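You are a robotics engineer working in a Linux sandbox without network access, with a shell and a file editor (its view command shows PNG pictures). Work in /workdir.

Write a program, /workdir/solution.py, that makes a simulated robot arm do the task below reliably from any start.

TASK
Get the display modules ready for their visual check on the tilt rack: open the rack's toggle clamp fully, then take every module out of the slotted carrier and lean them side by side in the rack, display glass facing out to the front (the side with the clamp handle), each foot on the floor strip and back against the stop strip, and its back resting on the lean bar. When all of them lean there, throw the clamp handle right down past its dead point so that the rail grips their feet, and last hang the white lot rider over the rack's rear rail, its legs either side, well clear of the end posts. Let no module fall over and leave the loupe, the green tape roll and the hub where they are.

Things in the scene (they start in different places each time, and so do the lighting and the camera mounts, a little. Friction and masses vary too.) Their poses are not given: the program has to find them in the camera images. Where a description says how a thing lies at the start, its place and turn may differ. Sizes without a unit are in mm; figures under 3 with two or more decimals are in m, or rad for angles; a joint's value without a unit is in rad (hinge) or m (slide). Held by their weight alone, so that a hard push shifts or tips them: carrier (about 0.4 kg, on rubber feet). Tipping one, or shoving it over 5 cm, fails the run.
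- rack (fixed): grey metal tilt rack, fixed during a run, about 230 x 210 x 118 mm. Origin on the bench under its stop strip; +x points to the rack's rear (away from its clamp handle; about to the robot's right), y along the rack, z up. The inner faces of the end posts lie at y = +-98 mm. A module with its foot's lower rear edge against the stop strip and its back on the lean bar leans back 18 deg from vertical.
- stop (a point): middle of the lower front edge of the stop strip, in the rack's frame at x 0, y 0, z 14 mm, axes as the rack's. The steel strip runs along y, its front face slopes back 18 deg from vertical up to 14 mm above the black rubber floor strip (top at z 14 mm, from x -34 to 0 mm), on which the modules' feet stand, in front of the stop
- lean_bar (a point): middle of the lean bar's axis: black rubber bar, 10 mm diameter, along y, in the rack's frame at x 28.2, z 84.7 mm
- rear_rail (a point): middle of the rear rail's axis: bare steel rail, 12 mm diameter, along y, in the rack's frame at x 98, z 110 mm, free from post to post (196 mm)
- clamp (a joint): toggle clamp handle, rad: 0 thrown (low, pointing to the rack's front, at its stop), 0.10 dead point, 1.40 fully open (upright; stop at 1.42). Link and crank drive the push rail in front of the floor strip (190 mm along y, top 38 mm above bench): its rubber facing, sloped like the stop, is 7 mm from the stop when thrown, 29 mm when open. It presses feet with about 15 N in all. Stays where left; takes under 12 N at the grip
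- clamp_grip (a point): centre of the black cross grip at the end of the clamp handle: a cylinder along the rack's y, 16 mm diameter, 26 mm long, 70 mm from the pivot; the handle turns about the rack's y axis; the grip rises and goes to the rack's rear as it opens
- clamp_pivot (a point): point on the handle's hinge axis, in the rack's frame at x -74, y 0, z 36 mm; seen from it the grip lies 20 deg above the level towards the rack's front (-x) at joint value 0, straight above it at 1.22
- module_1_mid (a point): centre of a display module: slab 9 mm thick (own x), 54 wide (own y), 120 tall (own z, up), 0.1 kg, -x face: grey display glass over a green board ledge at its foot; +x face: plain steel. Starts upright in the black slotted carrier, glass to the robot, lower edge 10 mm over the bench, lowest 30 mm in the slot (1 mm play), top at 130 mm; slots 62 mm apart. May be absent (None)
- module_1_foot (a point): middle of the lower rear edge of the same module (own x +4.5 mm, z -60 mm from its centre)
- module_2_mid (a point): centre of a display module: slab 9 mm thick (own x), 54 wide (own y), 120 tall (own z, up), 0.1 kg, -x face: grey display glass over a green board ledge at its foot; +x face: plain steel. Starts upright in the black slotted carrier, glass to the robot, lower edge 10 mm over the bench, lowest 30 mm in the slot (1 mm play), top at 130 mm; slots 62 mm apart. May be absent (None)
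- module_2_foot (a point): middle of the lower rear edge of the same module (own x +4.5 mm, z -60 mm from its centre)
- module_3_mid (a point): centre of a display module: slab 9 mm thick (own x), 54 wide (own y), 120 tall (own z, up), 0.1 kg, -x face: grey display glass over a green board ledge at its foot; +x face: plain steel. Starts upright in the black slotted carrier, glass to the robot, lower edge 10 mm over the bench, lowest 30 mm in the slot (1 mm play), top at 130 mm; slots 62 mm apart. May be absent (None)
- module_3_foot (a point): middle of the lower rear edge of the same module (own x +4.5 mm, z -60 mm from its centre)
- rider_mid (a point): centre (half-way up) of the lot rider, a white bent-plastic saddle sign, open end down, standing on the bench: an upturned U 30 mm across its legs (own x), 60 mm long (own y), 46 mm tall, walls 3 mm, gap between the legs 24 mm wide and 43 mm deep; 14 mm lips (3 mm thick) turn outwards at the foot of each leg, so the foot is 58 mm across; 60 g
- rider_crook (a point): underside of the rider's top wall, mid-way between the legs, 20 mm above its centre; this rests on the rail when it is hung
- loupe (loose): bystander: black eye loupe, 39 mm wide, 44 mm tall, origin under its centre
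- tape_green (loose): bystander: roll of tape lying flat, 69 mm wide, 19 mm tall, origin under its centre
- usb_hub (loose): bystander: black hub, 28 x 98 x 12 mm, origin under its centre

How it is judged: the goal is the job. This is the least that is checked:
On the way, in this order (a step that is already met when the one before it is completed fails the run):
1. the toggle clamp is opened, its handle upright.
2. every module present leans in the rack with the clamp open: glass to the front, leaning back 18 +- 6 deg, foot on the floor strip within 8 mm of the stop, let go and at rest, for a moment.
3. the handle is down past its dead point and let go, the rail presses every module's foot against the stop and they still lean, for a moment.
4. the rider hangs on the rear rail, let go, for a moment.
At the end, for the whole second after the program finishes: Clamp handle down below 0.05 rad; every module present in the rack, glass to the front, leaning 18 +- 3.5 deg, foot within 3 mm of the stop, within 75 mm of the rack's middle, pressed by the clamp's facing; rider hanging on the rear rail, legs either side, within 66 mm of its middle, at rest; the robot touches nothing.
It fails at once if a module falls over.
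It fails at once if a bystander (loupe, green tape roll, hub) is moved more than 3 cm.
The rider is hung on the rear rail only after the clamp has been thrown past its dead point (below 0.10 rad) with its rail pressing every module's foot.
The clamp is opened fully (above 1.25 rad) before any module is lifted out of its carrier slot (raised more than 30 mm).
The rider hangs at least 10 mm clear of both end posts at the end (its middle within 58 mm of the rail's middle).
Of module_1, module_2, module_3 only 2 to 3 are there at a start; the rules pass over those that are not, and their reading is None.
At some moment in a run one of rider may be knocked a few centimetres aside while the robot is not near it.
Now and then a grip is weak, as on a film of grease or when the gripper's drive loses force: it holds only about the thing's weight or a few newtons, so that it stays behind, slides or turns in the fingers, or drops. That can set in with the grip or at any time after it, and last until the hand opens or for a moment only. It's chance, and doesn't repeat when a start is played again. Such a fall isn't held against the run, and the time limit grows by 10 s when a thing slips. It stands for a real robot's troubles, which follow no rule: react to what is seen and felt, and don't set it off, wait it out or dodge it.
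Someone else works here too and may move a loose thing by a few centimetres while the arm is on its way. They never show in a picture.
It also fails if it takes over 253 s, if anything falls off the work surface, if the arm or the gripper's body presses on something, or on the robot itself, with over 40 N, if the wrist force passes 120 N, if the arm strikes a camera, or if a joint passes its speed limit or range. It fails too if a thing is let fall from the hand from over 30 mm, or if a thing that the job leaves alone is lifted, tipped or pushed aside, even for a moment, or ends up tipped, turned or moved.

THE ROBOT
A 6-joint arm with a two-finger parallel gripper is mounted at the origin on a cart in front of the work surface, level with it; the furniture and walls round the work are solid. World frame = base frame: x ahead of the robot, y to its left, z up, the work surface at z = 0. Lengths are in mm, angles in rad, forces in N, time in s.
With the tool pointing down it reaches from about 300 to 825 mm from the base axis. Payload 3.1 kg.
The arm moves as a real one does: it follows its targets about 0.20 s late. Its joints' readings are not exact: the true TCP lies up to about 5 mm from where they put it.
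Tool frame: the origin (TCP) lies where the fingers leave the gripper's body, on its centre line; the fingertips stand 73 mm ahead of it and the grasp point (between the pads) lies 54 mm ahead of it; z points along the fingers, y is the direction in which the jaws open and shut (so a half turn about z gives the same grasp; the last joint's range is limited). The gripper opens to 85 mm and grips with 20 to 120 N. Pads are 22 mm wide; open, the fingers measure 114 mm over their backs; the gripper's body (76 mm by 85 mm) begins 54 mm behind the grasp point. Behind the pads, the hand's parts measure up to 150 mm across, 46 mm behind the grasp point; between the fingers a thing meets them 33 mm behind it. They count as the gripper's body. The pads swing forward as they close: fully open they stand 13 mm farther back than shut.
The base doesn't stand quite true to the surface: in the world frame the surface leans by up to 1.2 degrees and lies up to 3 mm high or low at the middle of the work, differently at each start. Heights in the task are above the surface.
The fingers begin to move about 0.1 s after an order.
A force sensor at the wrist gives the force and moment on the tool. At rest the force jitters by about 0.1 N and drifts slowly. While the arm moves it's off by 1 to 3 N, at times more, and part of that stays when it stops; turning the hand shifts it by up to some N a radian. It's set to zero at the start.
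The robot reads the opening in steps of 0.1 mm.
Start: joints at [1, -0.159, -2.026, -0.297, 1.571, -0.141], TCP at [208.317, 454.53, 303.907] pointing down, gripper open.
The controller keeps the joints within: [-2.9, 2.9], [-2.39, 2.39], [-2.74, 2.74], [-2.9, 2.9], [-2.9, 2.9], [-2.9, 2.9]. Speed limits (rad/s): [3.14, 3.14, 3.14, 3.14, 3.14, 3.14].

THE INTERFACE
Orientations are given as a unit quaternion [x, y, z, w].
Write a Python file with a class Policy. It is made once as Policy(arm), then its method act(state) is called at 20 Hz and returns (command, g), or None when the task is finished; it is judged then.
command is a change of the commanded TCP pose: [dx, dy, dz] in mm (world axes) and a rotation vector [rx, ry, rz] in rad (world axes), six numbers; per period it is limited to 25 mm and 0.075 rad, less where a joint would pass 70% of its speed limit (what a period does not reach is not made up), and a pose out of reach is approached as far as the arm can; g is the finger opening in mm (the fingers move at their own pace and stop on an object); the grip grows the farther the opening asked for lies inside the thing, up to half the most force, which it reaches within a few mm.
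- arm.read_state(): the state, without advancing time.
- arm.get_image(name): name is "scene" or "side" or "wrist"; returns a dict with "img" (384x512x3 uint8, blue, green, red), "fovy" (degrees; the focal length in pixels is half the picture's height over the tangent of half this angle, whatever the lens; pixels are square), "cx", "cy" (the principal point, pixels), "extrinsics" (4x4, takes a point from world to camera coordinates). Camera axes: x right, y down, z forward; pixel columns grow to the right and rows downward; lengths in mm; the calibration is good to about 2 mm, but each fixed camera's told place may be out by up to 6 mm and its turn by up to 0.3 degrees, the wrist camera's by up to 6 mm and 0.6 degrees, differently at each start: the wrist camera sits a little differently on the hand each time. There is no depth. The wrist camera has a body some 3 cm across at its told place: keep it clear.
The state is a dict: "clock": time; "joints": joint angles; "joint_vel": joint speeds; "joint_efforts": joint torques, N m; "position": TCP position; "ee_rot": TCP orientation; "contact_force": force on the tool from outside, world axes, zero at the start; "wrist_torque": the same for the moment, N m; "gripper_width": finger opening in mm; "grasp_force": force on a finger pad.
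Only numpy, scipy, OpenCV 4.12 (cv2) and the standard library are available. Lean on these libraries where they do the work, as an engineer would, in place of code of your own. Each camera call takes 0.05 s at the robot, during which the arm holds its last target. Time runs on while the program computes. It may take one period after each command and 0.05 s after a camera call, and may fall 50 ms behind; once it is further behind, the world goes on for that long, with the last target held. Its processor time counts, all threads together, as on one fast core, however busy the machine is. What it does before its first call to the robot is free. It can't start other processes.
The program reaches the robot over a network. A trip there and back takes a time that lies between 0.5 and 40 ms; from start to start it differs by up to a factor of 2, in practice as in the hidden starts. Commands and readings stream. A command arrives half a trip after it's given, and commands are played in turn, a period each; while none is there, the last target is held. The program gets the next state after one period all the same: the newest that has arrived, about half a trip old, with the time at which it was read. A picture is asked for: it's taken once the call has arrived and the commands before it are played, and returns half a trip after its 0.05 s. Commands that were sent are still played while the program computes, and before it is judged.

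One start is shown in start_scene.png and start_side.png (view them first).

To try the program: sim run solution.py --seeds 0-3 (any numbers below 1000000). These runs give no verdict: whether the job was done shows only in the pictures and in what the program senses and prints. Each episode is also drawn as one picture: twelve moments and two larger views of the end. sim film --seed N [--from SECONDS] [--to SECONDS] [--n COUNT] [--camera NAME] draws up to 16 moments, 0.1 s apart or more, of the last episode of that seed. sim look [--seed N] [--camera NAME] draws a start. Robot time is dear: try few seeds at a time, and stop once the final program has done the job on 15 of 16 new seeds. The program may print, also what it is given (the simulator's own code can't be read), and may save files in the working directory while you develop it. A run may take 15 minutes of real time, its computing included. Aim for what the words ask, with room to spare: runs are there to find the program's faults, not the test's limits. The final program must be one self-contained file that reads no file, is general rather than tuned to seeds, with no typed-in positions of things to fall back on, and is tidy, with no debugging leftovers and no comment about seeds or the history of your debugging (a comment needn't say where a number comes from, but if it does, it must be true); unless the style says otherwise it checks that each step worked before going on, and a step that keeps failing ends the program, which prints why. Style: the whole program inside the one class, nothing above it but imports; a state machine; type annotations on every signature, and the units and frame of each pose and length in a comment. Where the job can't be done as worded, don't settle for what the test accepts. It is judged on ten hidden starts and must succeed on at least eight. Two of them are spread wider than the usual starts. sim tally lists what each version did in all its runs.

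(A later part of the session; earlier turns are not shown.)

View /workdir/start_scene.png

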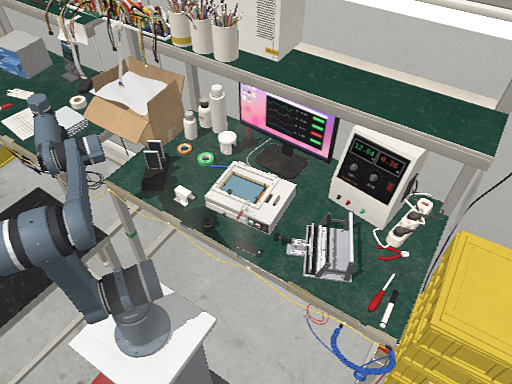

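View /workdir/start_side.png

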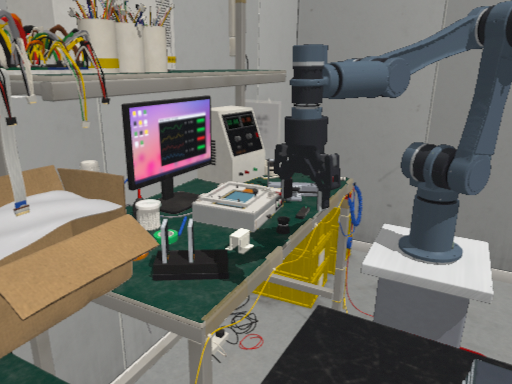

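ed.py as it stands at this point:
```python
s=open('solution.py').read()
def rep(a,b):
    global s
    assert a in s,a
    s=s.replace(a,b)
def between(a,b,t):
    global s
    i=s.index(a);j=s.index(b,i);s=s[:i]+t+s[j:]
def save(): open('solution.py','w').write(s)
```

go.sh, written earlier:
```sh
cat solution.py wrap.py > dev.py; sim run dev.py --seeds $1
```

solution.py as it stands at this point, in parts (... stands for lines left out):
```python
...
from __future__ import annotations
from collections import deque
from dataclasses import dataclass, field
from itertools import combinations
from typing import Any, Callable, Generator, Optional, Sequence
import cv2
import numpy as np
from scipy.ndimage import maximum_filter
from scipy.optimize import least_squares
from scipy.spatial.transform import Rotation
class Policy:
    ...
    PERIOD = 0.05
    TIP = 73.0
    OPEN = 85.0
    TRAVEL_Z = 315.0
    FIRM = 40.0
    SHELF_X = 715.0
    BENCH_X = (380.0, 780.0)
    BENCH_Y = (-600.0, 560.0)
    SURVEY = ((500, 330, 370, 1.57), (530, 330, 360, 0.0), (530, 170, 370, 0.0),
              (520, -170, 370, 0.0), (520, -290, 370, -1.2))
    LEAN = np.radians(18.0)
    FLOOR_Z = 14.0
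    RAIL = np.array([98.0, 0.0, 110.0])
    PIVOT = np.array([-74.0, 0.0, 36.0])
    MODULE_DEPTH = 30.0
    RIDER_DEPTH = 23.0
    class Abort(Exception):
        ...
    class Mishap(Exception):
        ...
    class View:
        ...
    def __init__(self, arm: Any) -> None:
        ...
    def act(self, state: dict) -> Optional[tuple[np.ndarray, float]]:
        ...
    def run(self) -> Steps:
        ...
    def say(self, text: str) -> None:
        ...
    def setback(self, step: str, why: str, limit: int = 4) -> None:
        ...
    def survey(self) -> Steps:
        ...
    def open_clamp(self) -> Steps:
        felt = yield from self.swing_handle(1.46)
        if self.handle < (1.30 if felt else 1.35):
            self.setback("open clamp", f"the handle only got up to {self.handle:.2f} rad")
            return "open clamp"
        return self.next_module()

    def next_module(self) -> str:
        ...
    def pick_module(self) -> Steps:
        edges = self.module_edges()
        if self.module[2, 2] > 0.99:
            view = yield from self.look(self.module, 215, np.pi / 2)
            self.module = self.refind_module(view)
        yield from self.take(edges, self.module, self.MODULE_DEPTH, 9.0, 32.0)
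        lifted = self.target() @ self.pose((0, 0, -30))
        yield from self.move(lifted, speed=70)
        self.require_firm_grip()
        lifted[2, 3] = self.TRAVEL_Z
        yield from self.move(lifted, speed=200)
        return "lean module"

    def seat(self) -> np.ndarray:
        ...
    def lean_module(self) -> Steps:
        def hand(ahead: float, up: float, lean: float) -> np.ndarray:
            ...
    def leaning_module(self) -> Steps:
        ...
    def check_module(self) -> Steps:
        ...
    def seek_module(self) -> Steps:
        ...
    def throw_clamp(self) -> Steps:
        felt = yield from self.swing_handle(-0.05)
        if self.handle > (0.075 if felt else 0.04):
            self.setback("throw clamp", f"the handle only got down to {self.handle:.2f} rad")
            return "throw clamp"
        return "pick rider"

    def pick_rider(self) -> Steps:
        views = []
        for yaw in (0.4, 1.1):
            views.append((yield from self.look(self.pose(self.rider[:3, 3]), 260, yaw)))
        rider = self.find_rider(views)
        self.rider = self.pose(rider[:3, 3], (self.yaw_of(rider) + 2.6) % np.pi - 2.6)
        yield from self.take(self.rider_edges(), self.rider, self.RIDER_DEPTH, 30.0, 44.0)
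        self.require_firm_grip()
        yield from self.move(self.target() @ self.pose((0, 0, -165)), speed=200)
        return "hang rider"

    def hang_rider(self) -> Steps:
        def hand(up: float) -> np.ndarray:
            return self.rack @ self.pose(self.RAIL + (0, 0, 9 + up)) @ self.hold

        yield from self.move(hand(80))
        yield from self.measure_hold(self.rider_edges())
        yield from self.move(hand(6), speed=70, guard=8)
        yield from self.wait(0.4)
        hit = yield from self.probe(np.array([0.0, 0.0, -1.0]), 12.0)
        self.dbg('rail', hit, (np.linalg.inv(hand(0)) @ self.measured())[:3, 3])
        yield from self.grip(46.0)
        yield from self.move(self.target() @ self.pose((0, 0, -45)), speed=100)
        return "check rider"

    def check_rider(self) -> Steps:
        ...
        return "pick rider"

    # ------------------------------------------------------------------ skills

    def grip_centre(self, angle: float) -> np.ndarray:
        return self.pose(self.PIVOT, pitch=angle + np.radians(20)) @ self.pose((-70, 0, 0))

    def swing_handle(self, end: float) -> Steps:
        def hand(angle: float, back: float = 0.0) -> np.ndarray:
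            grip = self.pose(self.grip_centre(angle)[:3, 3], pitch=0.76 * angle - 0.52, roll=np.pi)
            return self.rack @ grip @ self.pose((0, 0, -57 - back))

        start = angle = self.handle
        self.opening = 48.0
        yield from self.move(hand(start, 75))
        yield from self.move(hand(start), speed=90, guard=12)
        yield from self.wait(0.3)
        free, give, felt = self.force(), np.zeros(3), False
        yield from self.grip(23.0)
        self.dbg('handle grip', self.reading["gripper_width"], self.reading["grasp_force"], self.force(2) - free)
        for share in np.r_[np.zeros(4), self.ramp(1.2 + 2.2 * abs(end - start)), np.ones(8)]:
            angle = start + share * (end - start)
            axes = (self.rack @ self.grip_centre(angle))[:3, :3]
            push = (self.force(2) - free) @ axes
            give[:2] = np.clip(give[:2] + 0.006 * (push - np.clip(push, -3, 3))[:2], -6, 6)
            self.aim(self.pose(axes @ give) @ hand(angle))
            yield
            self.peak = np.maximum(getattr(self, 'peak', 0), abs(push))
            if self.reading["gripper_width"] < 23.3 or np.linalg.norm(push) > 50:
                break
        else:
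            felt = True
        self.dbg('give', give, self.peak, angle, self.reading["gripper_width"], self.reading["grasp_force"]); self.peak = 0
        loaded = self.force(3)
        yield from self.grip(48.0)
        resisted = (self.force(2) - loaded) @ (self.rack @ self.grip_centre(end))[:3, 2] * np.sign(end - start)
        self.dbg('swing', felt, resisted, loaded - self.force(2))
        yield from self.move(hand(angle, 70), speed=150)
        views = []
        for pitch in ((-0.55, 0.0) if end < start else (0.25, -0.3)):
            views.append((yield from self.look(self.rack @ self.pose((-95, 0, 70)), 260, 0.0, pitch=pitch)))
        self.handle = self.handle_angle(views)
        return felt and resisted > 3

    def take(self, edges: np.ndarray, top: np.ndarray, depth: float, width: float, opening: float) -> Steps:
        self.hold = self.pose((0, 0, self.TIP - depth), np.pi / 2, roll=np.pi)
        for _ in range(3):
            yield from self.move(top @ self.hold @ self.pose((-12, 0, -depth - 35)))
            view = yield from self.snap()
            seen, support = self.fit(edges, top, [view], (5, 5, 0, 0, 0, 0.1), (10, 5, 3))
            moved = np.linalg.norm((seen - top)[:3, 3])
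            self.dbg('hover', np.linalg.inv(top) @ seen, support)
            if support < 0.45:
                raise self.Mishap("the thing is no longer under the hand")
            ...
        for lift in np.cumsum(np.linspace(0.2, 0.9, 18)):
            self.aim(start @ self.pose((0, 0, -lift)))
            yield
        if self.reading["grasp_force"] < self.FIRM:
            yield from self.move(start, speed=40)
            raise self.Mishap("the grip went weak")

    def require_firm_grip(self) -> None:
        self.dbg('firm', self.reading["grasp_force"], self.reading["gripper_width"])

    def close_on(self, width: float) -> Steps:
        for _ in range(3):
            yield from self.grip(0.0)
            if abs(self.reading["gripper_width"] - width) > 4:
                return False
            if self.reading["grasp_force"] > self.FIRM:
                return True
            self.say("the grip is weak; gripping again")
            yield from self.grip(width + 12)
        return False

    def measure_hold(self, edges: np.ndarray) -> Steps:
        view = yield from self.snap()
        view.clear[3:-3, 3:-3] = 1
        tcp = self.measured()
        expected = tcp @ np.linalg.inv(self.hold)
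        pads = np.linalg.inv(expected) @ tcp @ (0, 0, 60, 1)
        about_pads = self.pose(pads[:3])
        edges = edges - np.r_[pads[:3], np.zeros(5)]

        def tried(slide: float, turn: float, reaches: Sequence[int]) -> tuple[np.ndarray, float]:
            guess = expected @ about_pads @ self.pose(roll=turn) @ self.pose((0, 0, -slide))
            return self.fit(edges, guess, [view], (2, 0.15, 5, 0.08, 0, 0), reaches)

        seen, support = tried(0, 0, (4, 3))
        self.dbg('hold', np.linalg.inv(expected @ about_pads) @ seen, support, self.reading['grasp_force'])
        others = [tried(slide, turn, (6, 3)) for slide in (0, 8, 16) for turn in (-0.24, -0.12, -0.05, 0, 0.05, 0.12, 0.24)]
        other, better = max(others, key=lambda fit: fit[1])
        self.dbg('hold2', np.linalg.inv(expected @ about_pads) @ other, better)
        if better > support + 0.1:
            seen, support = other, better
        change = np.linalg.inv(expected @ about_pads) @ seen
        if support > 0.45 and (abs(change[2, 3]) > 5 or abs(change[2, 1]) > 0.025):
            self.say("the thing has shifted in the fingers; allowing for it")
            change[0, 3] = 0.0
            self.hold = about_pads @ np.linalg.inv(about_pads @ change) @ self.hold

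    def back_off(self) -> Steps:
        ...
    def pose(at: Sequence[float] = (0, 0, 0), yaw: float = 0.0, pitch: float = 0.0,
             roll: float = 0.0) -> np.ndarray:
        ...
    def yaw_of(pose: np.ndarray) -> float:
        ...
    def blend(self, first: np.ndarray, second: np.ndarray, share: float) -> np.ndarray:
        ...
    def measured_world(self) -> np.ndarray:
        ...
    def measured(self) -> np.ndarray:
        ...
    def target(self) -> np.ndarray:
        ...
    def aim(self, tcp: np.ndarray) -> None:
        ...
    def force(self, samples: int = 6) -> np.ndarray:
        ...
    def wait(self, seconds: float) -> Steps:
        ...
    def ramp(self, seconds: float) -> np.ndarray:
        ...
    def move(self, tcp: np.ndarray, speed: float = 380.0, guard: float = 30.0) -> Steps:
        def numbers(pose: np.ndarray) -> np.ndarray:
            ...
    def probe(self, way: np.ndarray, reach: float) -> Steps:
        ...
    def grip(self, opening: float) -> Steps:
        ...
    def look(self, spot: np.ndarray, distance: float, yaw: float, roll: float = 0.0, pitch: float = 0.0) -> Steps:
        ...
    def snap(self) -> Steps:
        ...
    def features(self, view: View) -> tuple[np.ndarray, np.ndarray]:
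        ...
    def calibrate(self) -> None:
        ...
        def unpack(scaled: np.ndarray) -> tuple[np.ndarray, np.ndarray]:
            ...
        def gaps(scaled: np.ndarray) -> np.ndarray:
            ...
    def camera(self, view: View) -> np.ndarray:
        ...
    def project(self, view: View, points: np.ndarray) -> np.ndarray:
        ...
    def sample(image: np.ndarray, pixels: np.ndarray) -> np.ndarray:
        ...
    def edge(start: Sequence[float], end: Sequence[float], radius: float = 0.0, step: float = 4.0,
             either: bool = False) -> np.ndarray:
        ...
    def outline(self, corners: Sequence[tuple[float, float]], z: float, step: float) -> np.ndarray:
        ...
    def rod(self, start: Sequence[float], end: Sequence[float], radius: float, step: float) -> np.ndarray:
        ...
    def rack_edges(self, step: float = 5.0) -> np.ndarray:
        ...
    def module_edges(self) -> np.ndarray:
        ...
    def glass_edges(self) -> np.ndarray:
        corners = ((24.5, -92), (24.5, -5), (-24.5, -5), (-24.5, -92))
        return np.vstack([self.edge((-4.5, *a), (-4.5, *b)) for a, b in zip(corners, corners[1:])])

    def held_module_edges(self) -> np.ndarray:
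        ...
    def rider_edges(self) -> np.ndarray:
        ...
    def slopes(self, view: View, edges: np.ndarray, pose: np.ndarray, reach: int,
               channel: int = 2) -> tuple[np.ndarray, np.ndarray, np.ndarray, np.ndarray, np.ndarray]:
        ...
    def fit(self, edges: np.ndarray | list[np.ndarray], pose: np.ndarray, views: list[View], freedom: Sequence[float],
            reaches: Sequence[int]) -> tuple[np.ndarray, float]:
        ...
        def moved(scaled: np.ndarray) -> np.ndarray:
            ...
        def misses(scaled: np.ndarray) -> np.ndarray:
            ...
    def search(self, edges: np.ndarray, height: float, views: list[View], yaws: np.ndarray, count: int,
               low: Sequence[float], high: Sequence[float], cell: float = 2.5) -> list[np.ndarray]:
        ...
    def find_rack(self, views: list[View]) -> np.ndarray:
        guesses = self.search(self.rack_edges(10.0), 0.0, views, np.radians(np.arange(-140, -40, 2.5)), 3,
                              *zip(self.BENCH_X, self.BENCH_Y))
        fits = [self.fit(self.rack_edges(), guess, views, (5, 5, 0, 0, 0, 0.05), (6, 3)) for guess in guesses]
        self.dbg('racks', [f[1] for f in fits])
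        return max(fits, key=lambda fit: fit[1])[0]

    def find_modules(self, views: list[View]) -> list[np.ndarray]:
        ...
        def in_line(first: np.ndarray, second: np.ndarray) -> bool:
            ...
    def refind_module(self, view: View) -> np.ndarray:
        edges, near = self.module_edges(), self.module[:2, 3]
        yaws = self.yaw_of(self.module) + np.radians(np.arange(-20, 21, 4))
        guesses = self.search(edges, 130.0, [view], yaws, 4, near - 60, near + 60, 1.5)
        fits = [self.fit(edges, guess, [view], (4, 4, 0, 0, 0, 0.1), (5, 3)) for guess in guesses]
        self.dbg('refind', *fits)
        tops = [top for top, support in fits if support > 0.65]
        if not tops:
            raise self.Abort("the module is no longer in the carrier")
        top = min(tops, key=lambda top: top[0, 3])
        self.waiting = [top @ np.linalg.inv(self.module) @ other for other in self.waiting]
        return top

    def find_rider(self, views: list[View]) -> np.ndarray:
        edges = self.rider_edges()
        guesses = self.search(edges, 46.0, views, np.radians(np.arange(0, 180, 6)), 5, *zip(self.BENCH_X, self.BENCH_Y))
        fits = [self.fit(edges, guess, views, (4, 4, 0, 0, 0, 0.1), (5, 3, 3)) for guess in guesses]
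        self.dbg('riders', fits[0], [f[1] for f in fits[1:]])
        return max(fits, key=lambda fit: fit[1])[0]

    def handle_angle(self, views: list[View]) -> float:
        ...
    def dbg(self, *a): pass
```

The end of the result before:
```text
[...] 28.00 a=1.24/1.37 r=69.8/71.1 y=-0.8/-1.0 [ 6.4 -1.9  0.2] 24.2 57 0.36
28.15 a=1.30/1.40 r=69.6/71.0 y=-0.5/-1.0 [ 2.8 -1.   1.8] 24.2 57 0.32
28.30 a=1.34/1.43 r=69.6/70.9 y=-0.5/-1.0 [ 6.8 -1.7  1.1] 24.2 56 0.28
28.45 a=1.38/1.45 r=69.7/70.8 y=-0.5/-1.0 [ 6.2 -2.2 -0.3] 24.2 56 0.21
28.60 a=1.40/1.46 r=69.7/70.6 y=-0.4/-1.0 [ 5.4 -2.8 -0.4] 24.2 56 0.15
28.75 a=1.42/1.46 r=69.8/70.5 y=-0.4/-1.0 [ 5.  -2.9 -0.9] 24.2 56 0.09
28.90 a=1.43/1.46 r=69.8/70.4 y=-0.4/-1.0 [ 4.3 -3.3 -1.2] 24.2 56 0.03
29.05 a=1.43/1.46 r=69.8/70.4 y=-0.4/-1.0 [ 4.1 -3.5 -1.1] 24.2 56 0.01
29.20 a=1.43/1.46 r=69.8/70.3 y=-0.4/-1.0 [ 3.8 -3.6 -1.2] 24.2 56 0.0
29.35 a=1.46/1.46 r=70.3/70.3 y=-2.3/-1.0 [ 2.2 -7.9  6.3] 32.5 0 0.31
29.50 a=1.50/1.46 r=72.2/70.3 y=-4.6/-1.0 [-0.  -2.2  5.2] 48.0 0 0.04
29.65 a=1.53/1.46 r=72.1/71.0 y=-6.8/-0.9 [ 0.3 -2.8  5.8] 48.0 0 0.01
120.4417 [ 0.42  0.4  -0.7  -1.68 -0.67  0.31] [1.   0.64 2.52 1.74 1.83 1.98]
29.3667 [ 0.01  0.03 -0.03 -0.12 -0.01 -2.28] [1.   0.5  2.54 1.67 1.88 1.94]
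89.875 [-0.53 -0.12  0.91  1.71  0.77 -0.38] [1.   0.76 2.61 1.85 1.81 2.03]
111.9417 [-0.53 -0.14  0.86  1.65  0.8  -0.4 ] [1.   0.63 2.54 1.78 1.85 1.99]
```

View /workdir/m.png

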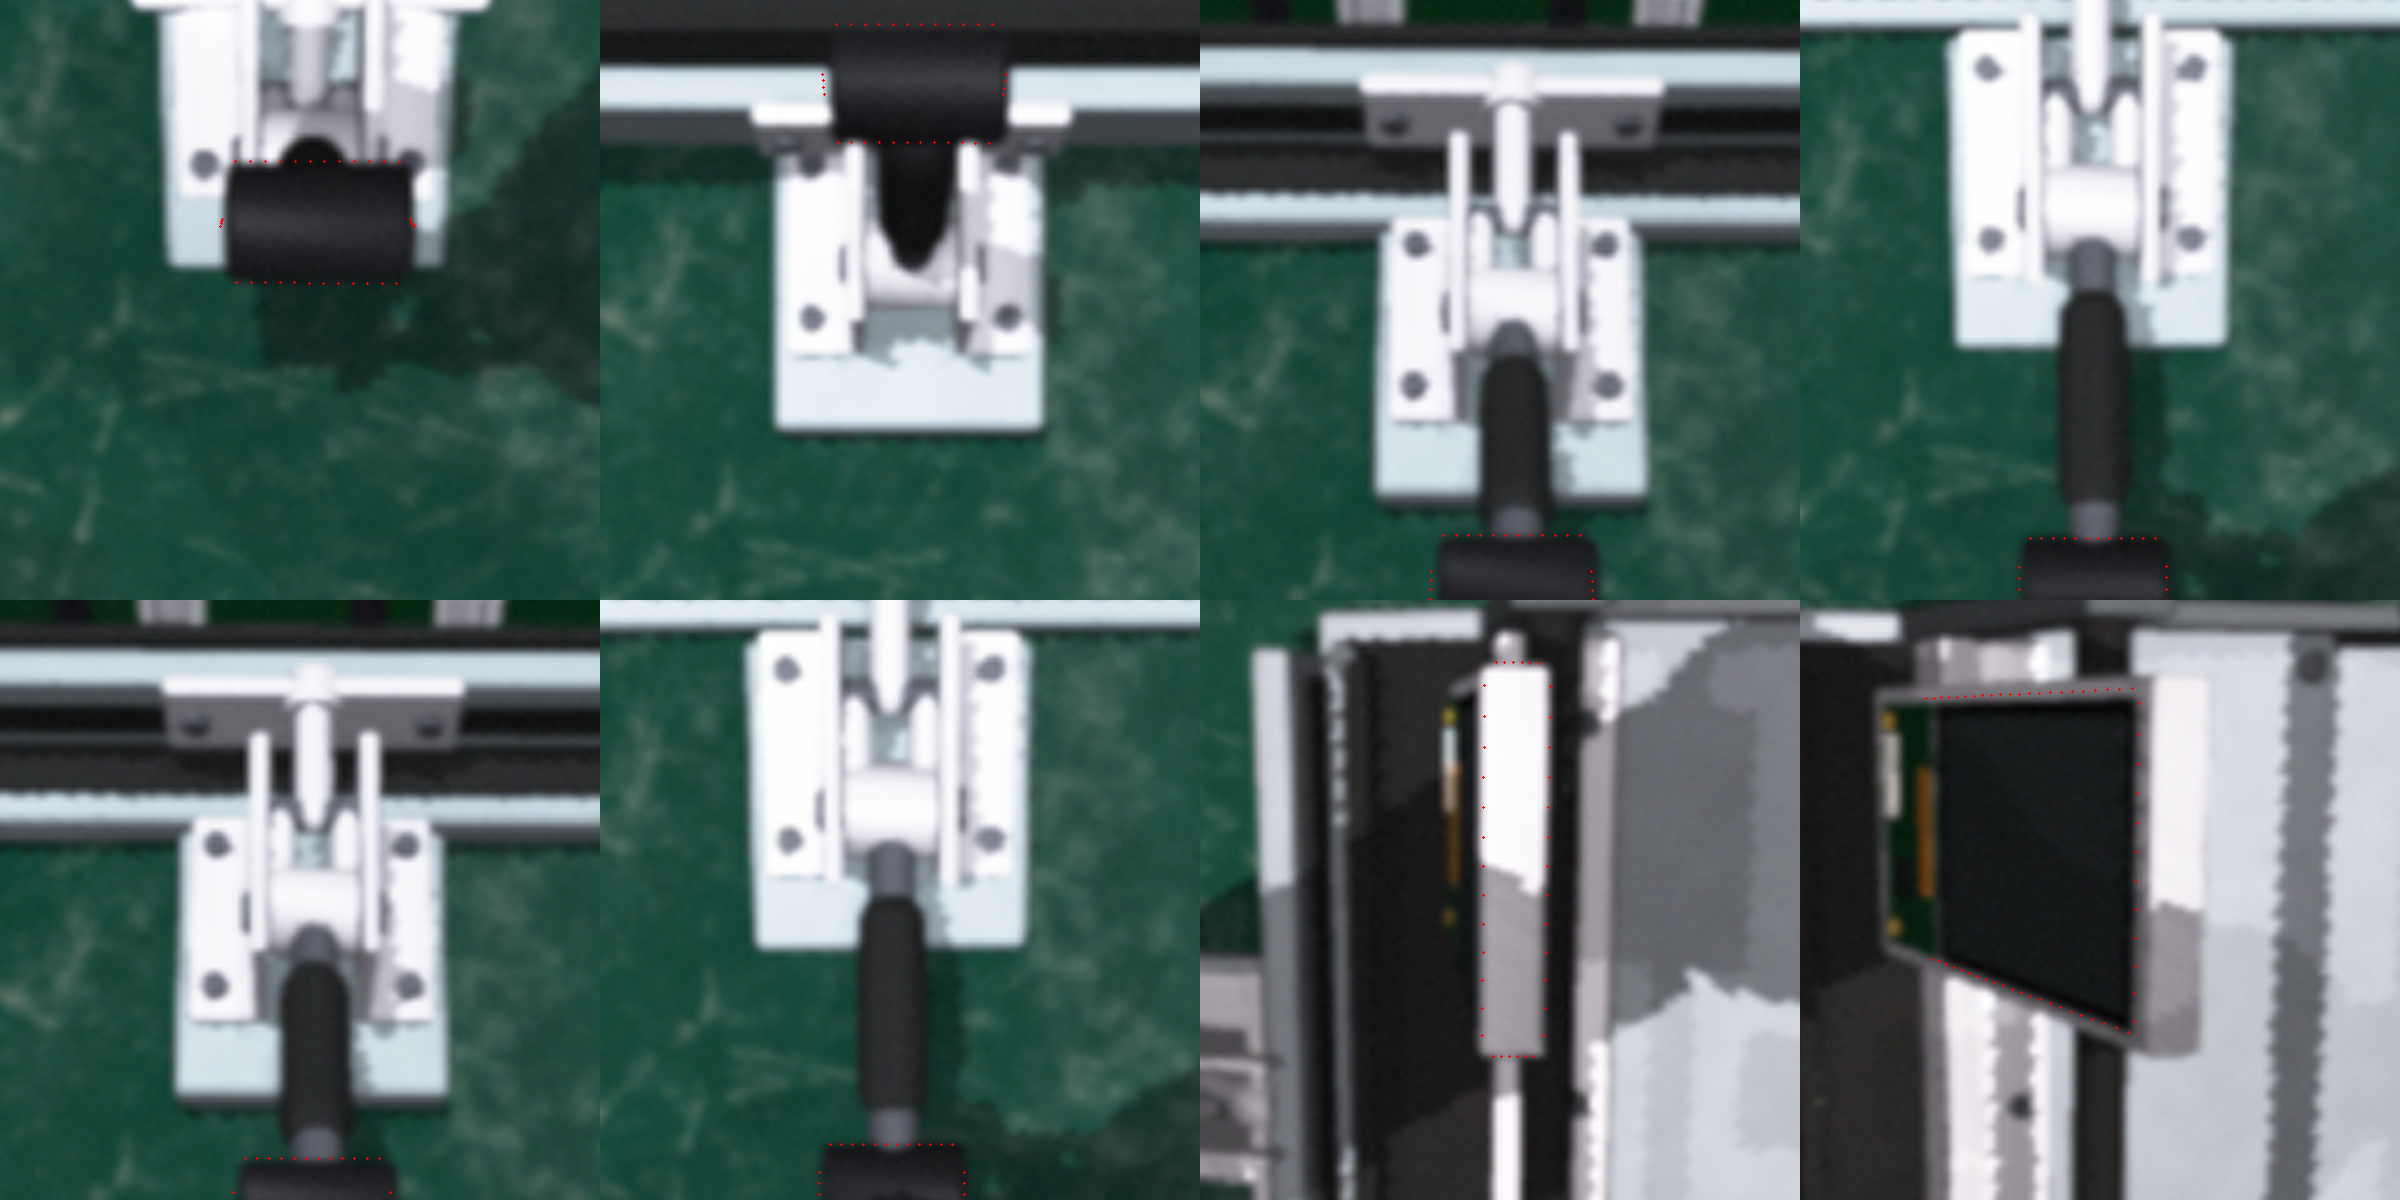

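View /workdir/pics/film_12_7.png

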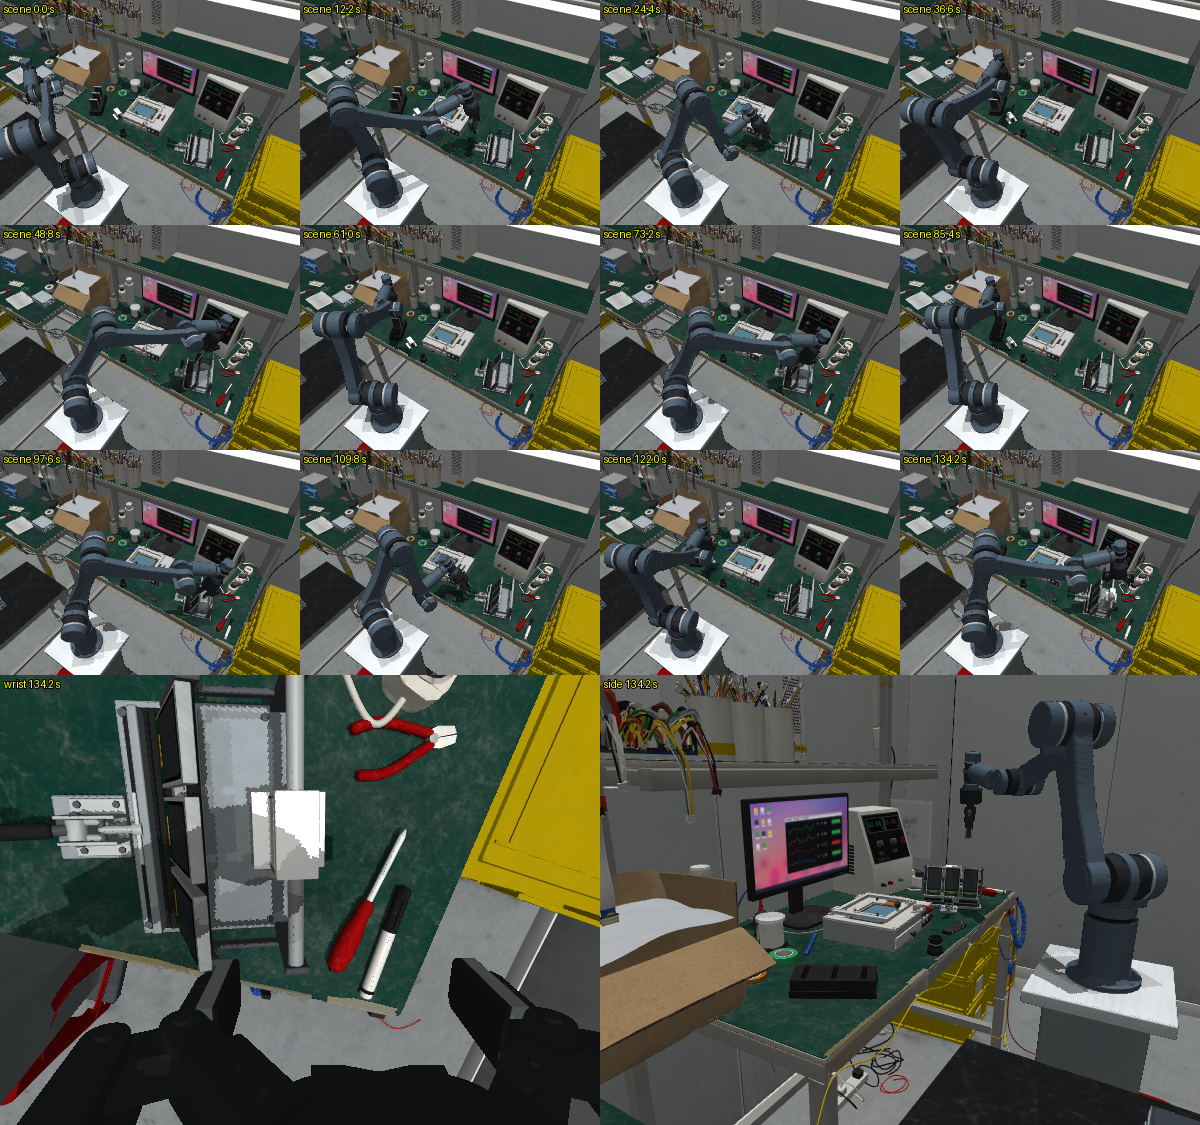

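```bash
cd /workdir; python3 - <<'E'
from ed import *
between("    def swing_handle(","    def take(",'''    def swing_handle(self, end: float) -> Steps:
        def hand(angle: float, back: float = 0.0) -> np.ndarray:
            pitch = 0.76 * np.clip(angle, 0.0, 1.45) - 0.52
            grip = self.pose(self.grip_centre(angle)[:3, 3], pitch=pitch, roll=np.pi)
            return self.rack @ grip @ self.pose((0, 0, -57 - back))

        start = angle = self.handle
        sense = np.sign(end - start)
        self.opening = 48.0
        yield from self.move(hand(start, 75))
        yield from self.move(hand(start), speed=90, guard=12)
        yield from self.wait(0.3)
        free, give, felt = self.force(), np.zeros(3), False
        yield from self.grip(26.0)
        while self.reading["grasp_force"] < 22 and self.opening > 22.5:
            self.opening -= 0.05
            yield
        self.dbg('handle grip', self.opening, self.reading["gripper_width"], self.reading["grasp_force"], self.force(2) - free)
        sweep = start + (end - start) * self.ramp(1.0 + 2.2 * abs(end - start))
        for step, angle in enumerate(np.r_[sweep, end + sense * np.arange(0, 0.32, 0.009)]):
            axes = (self.rack @ self.grip_centre(angle))[:3, :3]
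            push = (self.force(2) - free) @ axes
            give[:2] = np.clip(give[:2] + 0.006 * (push - np.clip(push, -3, 3))[:2], -6, 6)
            self.aim(self.pose(axes @ give) @ hand(angle))
            yield
            self.peak = np.maximum(getattr(self, 'peak', 0), abs(push))
            felt = step > len(sweep) and -sense * push[2] > 16
            if felt or self.reading["grasp_force"] < 2 or np.linalg.norm(push) > 50:
                break
        self.dbg('give', give, self.peak, angle, self.reading["gripper_width"], self.reading["grasp_force"]); self.peak = 0
        yield from self.move(self.measured(), speed=30)
        for self.opening in np.linspace(self.opening, 27.5, 12):
            yield
        yield from self.grip(48.0)
        yield from self.move(self.target() @ self.pose((0, 0, -70)), speed=150)
        views = []
        for pitch in ((-0.55, 0.0) if end < start else (0.25, -0.15)):
            views.append((yield from self.look(self.rack @ self.pose((-100, 0, 70)), 260, 0.0, pitch=pitch)))
        self.handle = self.handle_angle(views)
        return felt

''')
rep("self.swing_handle(1.46)","self.swing_handle(1.42)");rep("self.swing_handle(-0.05)","self.swing_handle(0.0)")
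rep("(1.30 if felt else 1.35)","(1.32 if felt else 1.36)");rep("(0.075 if felt else 0.04)","(0.06 if felt else 0.04)")
rep("(24.5, -5), (-24.5, -5)","(24.5, -4), (-24.5, -4)")
rep("tops = [top for top, support in fits if support > 0.65]","tops = [top for top, support in fits if support > 0.78]")
between("        lifted = self.target()","        return \"lean module\"",'''        yield from self.move(self.target() @ self.pose((0, 0, -30)), speed=70)
        yield from self.lift(self.TRAVEL_Z)
''')
rep('''        self.require_firm_grip()
        yield from self.move(self.target() @ self.pose((0, 0, -165)), speed=200)
''','''        yield from self.lift(self.RIDER_TRAVEL_Z)
''')
between("    def require_firm_grip","    def close_on",'''    def lift(self, height: float) -> Steps:
        tcp = self.target()
        if tcp[0, 3] > self.SHELF_X - 50:
            tcp[2, 3] = max(tcp[2, 3], 190.0)
            yield from self.move(tcp, speed=200)
            tcp[0, 3] = self.SHELF_X - 50
        tcp[2, 3] = height
        yield from self.move(tcp, speed=200)

''')
rep("    FIRM =","    RIDER_TRAVEL_Z = 245.0\n    FIRM =")
rep("yield from self.measure_hold(self.rider_edges())","edges = self.rider_edges()\n        yield from self.measure_hold(edges[edges[:, 1] > np.where(edges[:, 2] == 0, -15, 10)])")
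rep("        self.dbg('racks', [f[1] for f in fits])\n","")
rep("self.dbg('refind', *fits)","self.dbg('refind', [f[1] for f in fits])")
rep("        self.dbg('hold2', np.linalg.inv(expected @ about_pads) @ other, better)\n","")
save()
E
cat >> wrap.py <<'E'
    _gf=0
    def move(s,*a,**k):
        if s.held_width and s.reading['grasp_force']<40: print('     WEAK',s.reading['clock'],s.reading['grasp_force'])
        yield from super().move(*a,**k)
E
sh go.sh 9-12 | grep -v -e calib -e drawn
```

```text
seed 9: ran (149.67 s, 3.38 s of it while the program computed)
  peaks (forces smoothed over 0.04 s; joint_speed as a share of its limit): {'wrist_N': 35.13, 'joint_speed': 0.56}; upsets: ['rider knocked at 41.4 s', 'rider was moved 22 mm at 119.0 s']
  printed:
    log 9
    [   0.0 s] survey
         17.9 rack <[ 531.6 -329.9   -0. ] [-65.6   0.    0. ]> 0.86
         17.9 handle 0.01 0.59
         17.9 modules (<[570.6 405.6 130. ] [26.2  0.   0. ]> 1.00) (<[515.5 378.4 130. ] [26.1  0.   0. ]> 1.00) (<[460.2 351.5 130. ] [26.3  0.   0. ]> 1.00) (<[ 524.6 -349.5  130. ] [-65.7   0.    0. ]> 0.74) (<[ 583.3 -322.9  130. ] [-65.3   0.    0. ]> 0.70) (<[ 504.9 -445.6  130. ] [-66.   0.   0.]> 0.66)
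         17.9 riders (<[599.9 204.8  46. ] [28.  0.  0.]> 0.77) (0.40 0.18 0.31 0.20)
    [  17.9 s] open clamp
         25.4 handle grip 24.75 25.35 22.37 [-7.463  1.149  2.494]
         30.5 give [-1.088 -1.515  0.   ] [23.055 16.992 18.853] 1.58 25.22 23.98
         35.2 handle 1.42 0.37
    [  35.2 s] pick module
         39.6 refind (1.00 1.00 0.26 0.39)
         40.7 hover <[-0.5  0.4  0. ] [0.2 0.  0. ]> 1.00
    [  45.7 s] lean module
         48.9 hold <[-1.7 -0.   1.1] [ 0.   0.  -0.8]> 0.78 60.84
         51.1 hold <[-1.9 -0.   1.3] [ 0.   0.  -0.8]> 0.92 60.83
         54.1 floor True [0.249 0.178 1.978 1.   ]
    [  55.3 s] check module
         57.6 leaning <[-0.7 -2.5  2.9] [0.5 0.  0. ]> (0.88 0.86 0.35 0.87 0.87)
    [  57.6 s] pick module
         61.0 refind (1.00 1.00 0.34 0.18)
         62.1 hover <[-0.6  0.3  0. ] [0.2 0.  0. ]> 1.00
    [  67.2 s] lean module
         70.6 hold <[-1.8 -0.   1.8] [ 0.   0.  -0.8]> 0.80 60.61
         72.7 hold <[-1.9 -0.   1.8] [ 0.   0.  -0.8]> 0.90 60.58
         75.8 floor True [0.091 0.178 1.268 1.   ]
    [  77.1 s] check module
         79.3 leaning <[-0.6 -2.5  2.7] [0.5 0.  0. ]> (0.91 0.91 0.39 0.91 0.91)
    [  79.3 s] pick module
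         83.0 refind (1.00 0.32 0.24 0.13)
         84.1 hover <[-0.6  0.2  0. ] [0.1 0.  0. ]> 1.00
    [  89.1 s] lean module
         92.7 hold <[-1.5 -0.   0.5] [ 0.   0.  -0.7]> 0.86 60.51
         94.8 hold <[-1.5  0.   0.2] [-0.   0.  -0.7]> 0.98 60.49
         98.0 floor True [-0.047  0.173  0.576  1.   ]
    [  99.3 s] check module
         101.5 leaning <[-0.5 -1.6  2.3] [ 0.5  0.  -0. ]> (0.95 0.91 0.39 0.94 0.91)
    [ 101.5 s] throw clamp
         107.2 handle grip 24.75 25.35 22.52 [-5.197 -3.203  2.022]
         112.5 give [ 0.146 -3.063  0.   ] [24.083 14.959 16.597] -0.21 25.22 28.49
         117.2 handle 0.01 0.57
    [ 117.2 s] pick rider
         121.1 riders (<[586.3 183.   46. ] [28.3  0.   0. ]> 0.84) (0.27 0.35 0.17 0.25)
         123.0 hover <[-0.5 -0.2  0. ] [-0.2  0.   0. ]> 0.74
         WEAK 126.25 1.398888670373708
    [ 128.2 s] the grip went weak; trying again
    [ 128.2 s] pick rider
         132.0 riders (<[585.9 182.7  46. ] [28.3  0.   0. ]> 0.83) (0.27 0.24 0.14 0.18)
         133.9 hover <[-0.4 -0.1  0. ] [-0.3  0.   0. ]> 0.75
    [ 138.3 s] hang rider
         141.2 hold <[-0.4 -0.5 -2. ] [ 0.   0.  -0.1]> 0.83 62.35
         144.9 rail True [ 0.283  0.083 -0.917]
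    [ 146.0 s] check rider
         148.3 hung <[-0.2 -0.2 -0.5] [ 0.3 -0.1  0.2]> 0.67
    [ 148.3 s] done
seed 10: ran (116.67 s, 3.09 s of it while the program computed)
  peaks (forces smoothed over 0.04 s; joint_speed as a share of its limit): {'wrist_N': 39.63, 'joint_speed': 0.5}; upsets: ['rider knocked at 49.7 s']
  printed:
    log 10
    [   0.0 s] survey
         17.8 rack <[ 5.206e+02 -3.360e+02 -1.000e-01] [-72.8   0.    0. ]> 0.87
         17.8 handle 0.03 0.64
         17.8 modules (<[494.7 328.2 130. ] [19.9  0.   0. ]> 0.96) (<[552.4 349.6 130. ] [20.3  0.   0. ]> 0.95) (<[440.  250.4 130. ] [-0.2  0.   0. ]> 0.74) (<[ 767.5 -301.8  130. ] [-8.1  0.   0. ]> 0.61)
         17.8 riders (<[574.8 219.6  46. ] [162.4   0.    0. ]> 0.73) (0.53 0.23 0.31 0.25)
    [  17.8 s] open clamp
         25.5 handle grip 24.75 25.35 22.37 [-8.747  4.056  3.5  ]
         30.6 give [-1.669 -1.089  0.   ] [23.789 13.551 16.948] 1.58 25.22 23.85
         35.0 handle 1.42 0.41
    [  35.0 s] pick module
         39.5 refind (1.00 1.00 0.18 0.47)
         40.6 hover <[-0.5  0.3  0. ] [0. 0. 0.]> 0.87
    [  45.6 s] lean module
         48.8 hold <[-1.1 -0.   0. ] [ 0.   0.  -0.4]> 0.63 64.44
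         51.0 hold <[-1.4 -0.   0.8] [-0.   0.  -0.1]> 0.75 64.44
         54.2 floor True [0.241 0.387 0.374 1.   ]
    [  55.3 s] check module
         57.6 leaning <[ 0.1 -1.  -1.5] [ 0.6  0.  -0.1]> (0.96 0.96 0.37 0.96 0.96)
    [  57.6 s] pick module
         60.9 refind (1.00 0.45 0.32 0.26)
         62.0 hover <[-0.5  4.5  0. ] [0.3 0.  0. ]> 0.55
         62.7 hover <[0.  1.9 0. ] [0.1 0.  0. ]> 0.55
    [  67.8 s] lean module
         71.2 hold <[-1.8 -0.   3.1] [-0.   0.  -2.4]> 0.49 60.58
    [  71.2 s] the thing has shifted in the fingers; allowing for it
         73.4 hold <[-2.1 -0.   1.7] [-0.   0.  -0.9]> 0.67 60.58
         76.0 floor True [0.906 0.358 4.213 1.   ]
    [  77.2 s] check module
         79.3 leaning <[ 0.2 -2.8 -1.7] [ 0.6  0.  -0. ]> (0.96 0.95 0.40 0.96 0.96)
    [  79.3 s] throw clamp
         84.9 handle grip 24.75 25.35 22.73 [-3.491 -2.237  1.608]
         90.2 give [ 0.622 -2.97   0.   ] [22.182 15.694 17.648] -0.20 25.22 28.79
         94.9 handle 0.02 0.63
    [  94.9 s] pick rider
         98.8 riders (<[600.9 277.   46. ] [157.7   0.    0. ]> 0.72) (0.32 0.33 0.26 0.26)
         100.4 hover <[0.1 0.4 0. ] [-0.1  0.   0. ]> 0.69
    [ 104.7 s] hang rider
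         108.1 hold <[-0.5 -0.1 -2.3] [-0.  0.  0.]> 0.61 61.66
         111.8 rail True [ 0.085  0.729 -0.839]
    [ 113.0 s] check rider
         115.2 hung <[ 0.1  0.2 -0.4] [0.2 0.1 0.3]> 0.66
    [ 115.2 s] done
seed 11: ran (136.71 s, 3.33 s of it while the program computed)
  peaks (forces smoothed over 0.04 s; joint_speed as a share of its limit): {'wrist_N': 39.82, 'joint_speed': 0.49}; upsets: ['rider knocked at 27.2 s']
  printed:
    log 11
    [   0.0 s] survey
         17.9 rack <[ 5.040e+02 -3.084e+02 -5.000e-01] [-74.2   0.    0. ]> 0.87
         17.9 handle 0.03 0.64
         17.9 modules (<[567.5 320.5 130. ] [0.5 0.  0. ]> 0.98) (<[506. 320. 130.] [0.5 0.  0. ]> 0.99) (<[444.4 319.8 130. ] [1. 0. 0.]> 0.96) (<[441.8 249.6 130. ] [0.1 0.  0. ]> 0.67)
         17.9 riders (<[473.5 193.9  46. ] [13.9  0.   0. ]> 0.72) (0.51 0.23 0.28 0.23)
    [  17.9 s] open clamp
         25.4 handle grip 24.75 25.35 22.11 [-11.891   5.202   4.497]
         30.8 give [-1.047 -1.914  0.   ] [13.468 13.837 19.492] 1.64 25.22 24.82
         35.6 handle 1.42 0.47
    [  35.6 s] pick module
         39.6 refind (1.00 1.00 0.34 0.42)
         40.7 hover <[-0.5  3.5  0. ] [-0.1  0.   0. ]> 0.66
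    [  45.8 s] lean module
         48.9 hold <[-2.4 -0.   4.5] [0.  0.  0.2]> 0.59 60.68
         51.1 hold <[-2.  -0.   2.8] [ 0.   0.  -2.2]> 0.73 60.66
    [  51.1 s] the thing has shifted in the fingers; allowing for it
         53.7 floor True [0.949 0.206 4.878 1.   ]
    [  55.0 s] check module
         57.1 leaning <[ 0.3 -0.7 -2. ] [ 0.9  0.  -0. ]> (0.91 0.45 0.40 0.91 0.91)
    [  57.1 s] pick module
         60.3 refind (1.00 1.00 0.47 0.39)
         61.4 hover <[-0.3  0.5  0. ] [-0.1  0.   0. ]> 0.84
    [  66.4 s] lean module
         69.4 hold <[-1.4 -0.   0.3] [ 0.   0.  -0.4]> 0.84 60.72
         71.6 hold <[-1.6 -0.   1. ] [-0.   0.  -0.5]> 0.82 60.73
         74.8 floor True [0.204 0.329 0.993 1.   ]
    [  76.0 s] check module
         78.3 leaning <[ 0.4 -1.5 -2.2] [ 0.9  0.  -0.1]> (0.90 0.43 0.53 0.90 0.90)
    [  78.3 s] pick module
         81.5 refind (1.00 0.47 0.47 0.18)
         82.6 hover <[-0.4  0.4  0. ] [0.1 0.  0. ]> 0.84
    [  87.6 s] lean module
         90.8 hold <[-1.3 -0.   0.2] [ 0.   0.  -0.6]> 1.00 60.63
         93.0 hold <[-1.6 -0.   1.3] [-0.   0.  -0.4]> 0.80 60.61
         96.3 floor True [0.087 0.282 0.29  1.   ]
    [  97.5 s] check module
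         99.8 leaning <[ 0.5 -1.6 -2.6] [1. 0. 0.]> (0.99 0.44 0.52 0.97 0.97)
    [  99.8 s] throw clamp
         105.3 handle grip 24.75 25.35 22.51 [-5.345 -0.195  3.951]
         110.7 give [-0.301 -2.594  0.   ] [19.857 14.288 17.948] -0.21 25.22 28.35
         115.4 handle 0.02 0.73
    [ 115.4 s] pick rider
         119.4 riders (<[458.4 227.6  46. ] [13.8  0.   0. ]> 0.78) (0.20 0.27 0.20 0.23)
         121.0 hover <[-0.8  0.5  0. ] [-0.2  0.   0. ]> 0.72
    [ 125.3 s] hang rider
         128.4 hold <[-0.7 -0.2 -2. ] [-0.   0.  -0.1]> 0.72 62.26
         131.9 rail True [ 0.014  0.473 -1.494]
    [ 133.0 s] check rider
         135.3 hung <[ 0.2 -0.5  0.2] [0.2 0.3 0.2]> 0.73
    [ 135.3 s] done
seed 12: ran (118.82 s, 3.3 s of it while the program computed)
  peaks (forces smoothed over 0.04 s; joint_speed as a share of its limit): {'wrist_N': 34.32, 'joint_speed': 0.49}; upsets: ['rider knocked at 10.1 s']
  printed:
    log 12
    [   0.0 s] survey
         17.9 rack <[ 5.119e+02 -3.261e+02  3.000e-01] [-72.4   0.    0. ]> 0.85
         17.9 handle 0.01 0.62
         17.9 modules (<[518.6 381.4 130. ] [11.2  0.   0. ]> 1.00) (<[457.9 369.7 130. ] [12.3  0.   0. ]> 1.00) (<[442.2 250.2 130. ] [-0.4  0.   0. ]> 0.67)
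         17.9 riders (<[506.1 271.2  46. ] [32.  0.  0.]> 0.88) (0.51 0.41 0.21 0.28)
    [  17.9 s] open clamp
         25.7 handle grip 24.75 25.35 22.27 [-8.284  3.993  3.689]
         30.8 give [-0.281 -0.963  0.   ] [15.119 11.374 18.667] 1.58 25.22 25.10
         35.5 handle 1.43 0.52
    [  35.5 s] pick module
         39.7 refind (1.00 1.00 0.42 0.50)
         40.8 hover <[-0.4  0.1  0. ] [0. 0. 0.]> 0.74
    [  45.8 s] lean module
         49.1 hold <[-1.4 -0.   0.1] [-0.   0.  -0.6]> 0.86 60.39
         51.4 hold <[-1.6  0.   0.2] [-0.   0.  -0.7]> 0.96 60.38
         54.5 floor True [0.337 0.173 1.791 1.   ]
    [  55.7 s] check module
         58.0 leaning <[ 0.1 -2.  -1.9] [ 0.4  0.  -0. ]> (0.94 0.94 0.34 0.85 0.86)
    [  58.0 s] pick module
         61.4 refind (0.89 0.47 0.45 0.37)
         62.5 hover <[-0.4 -0.3  0. ] [0.3 0.  0. ]> 0.79
    [  67.5 s] lean module
         70.9 hold <[-1.3  0.  -0.2] [-0.   0.  -0.7]> 0.88 60.62
         73.0 hold <[-1.4  0.  -0.1] [-0.   0.  -0.7]> 0.96 60.61
         76.3 floor True [0.193 0.272 0.923 1.   ]
    [  77.5 s] check module
         79.8 leaning <[-0.2 -1.6  1.3] [0.3 0.  0. ]> (0.86 0.39 0.45 0.83 0.87)
    [  79.8 s] throw clamp
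         85.4 handle grip 24.75 25.35 22.28 [-3.358 -2.272  1.875]
         90.6 give [ 0.359 -2.709  0.   ] [21.86  15.076 16.764] -0.19 25.22 28.07
         95.4 handle 0.01 0.70
    [  95.4 s] pick rider
         99.3 riders (<[525.  299.6  46. ] [32.3  0.   0. ]> 0.72) (0.34 0.26 0.28 0.22)
         102.5 hover <[-0.7  1.6  0. ] [-0.2  0.   0. ]> 0.73
    [ 106.9 s] hang rider
         110.3 hold <[-0.1 -1.2 -4. ] [0. 0. 1.]> 0.67 62.23
         114.0 rail True [ 0.024  0.62  -1.277]
    [ 115.2 s] check rider
         117.4 hung <[ 0.5 -0.8 -1.3] [0.5 1.  0.4]> 0.80
    [ 117.4 s] done
4 run
```

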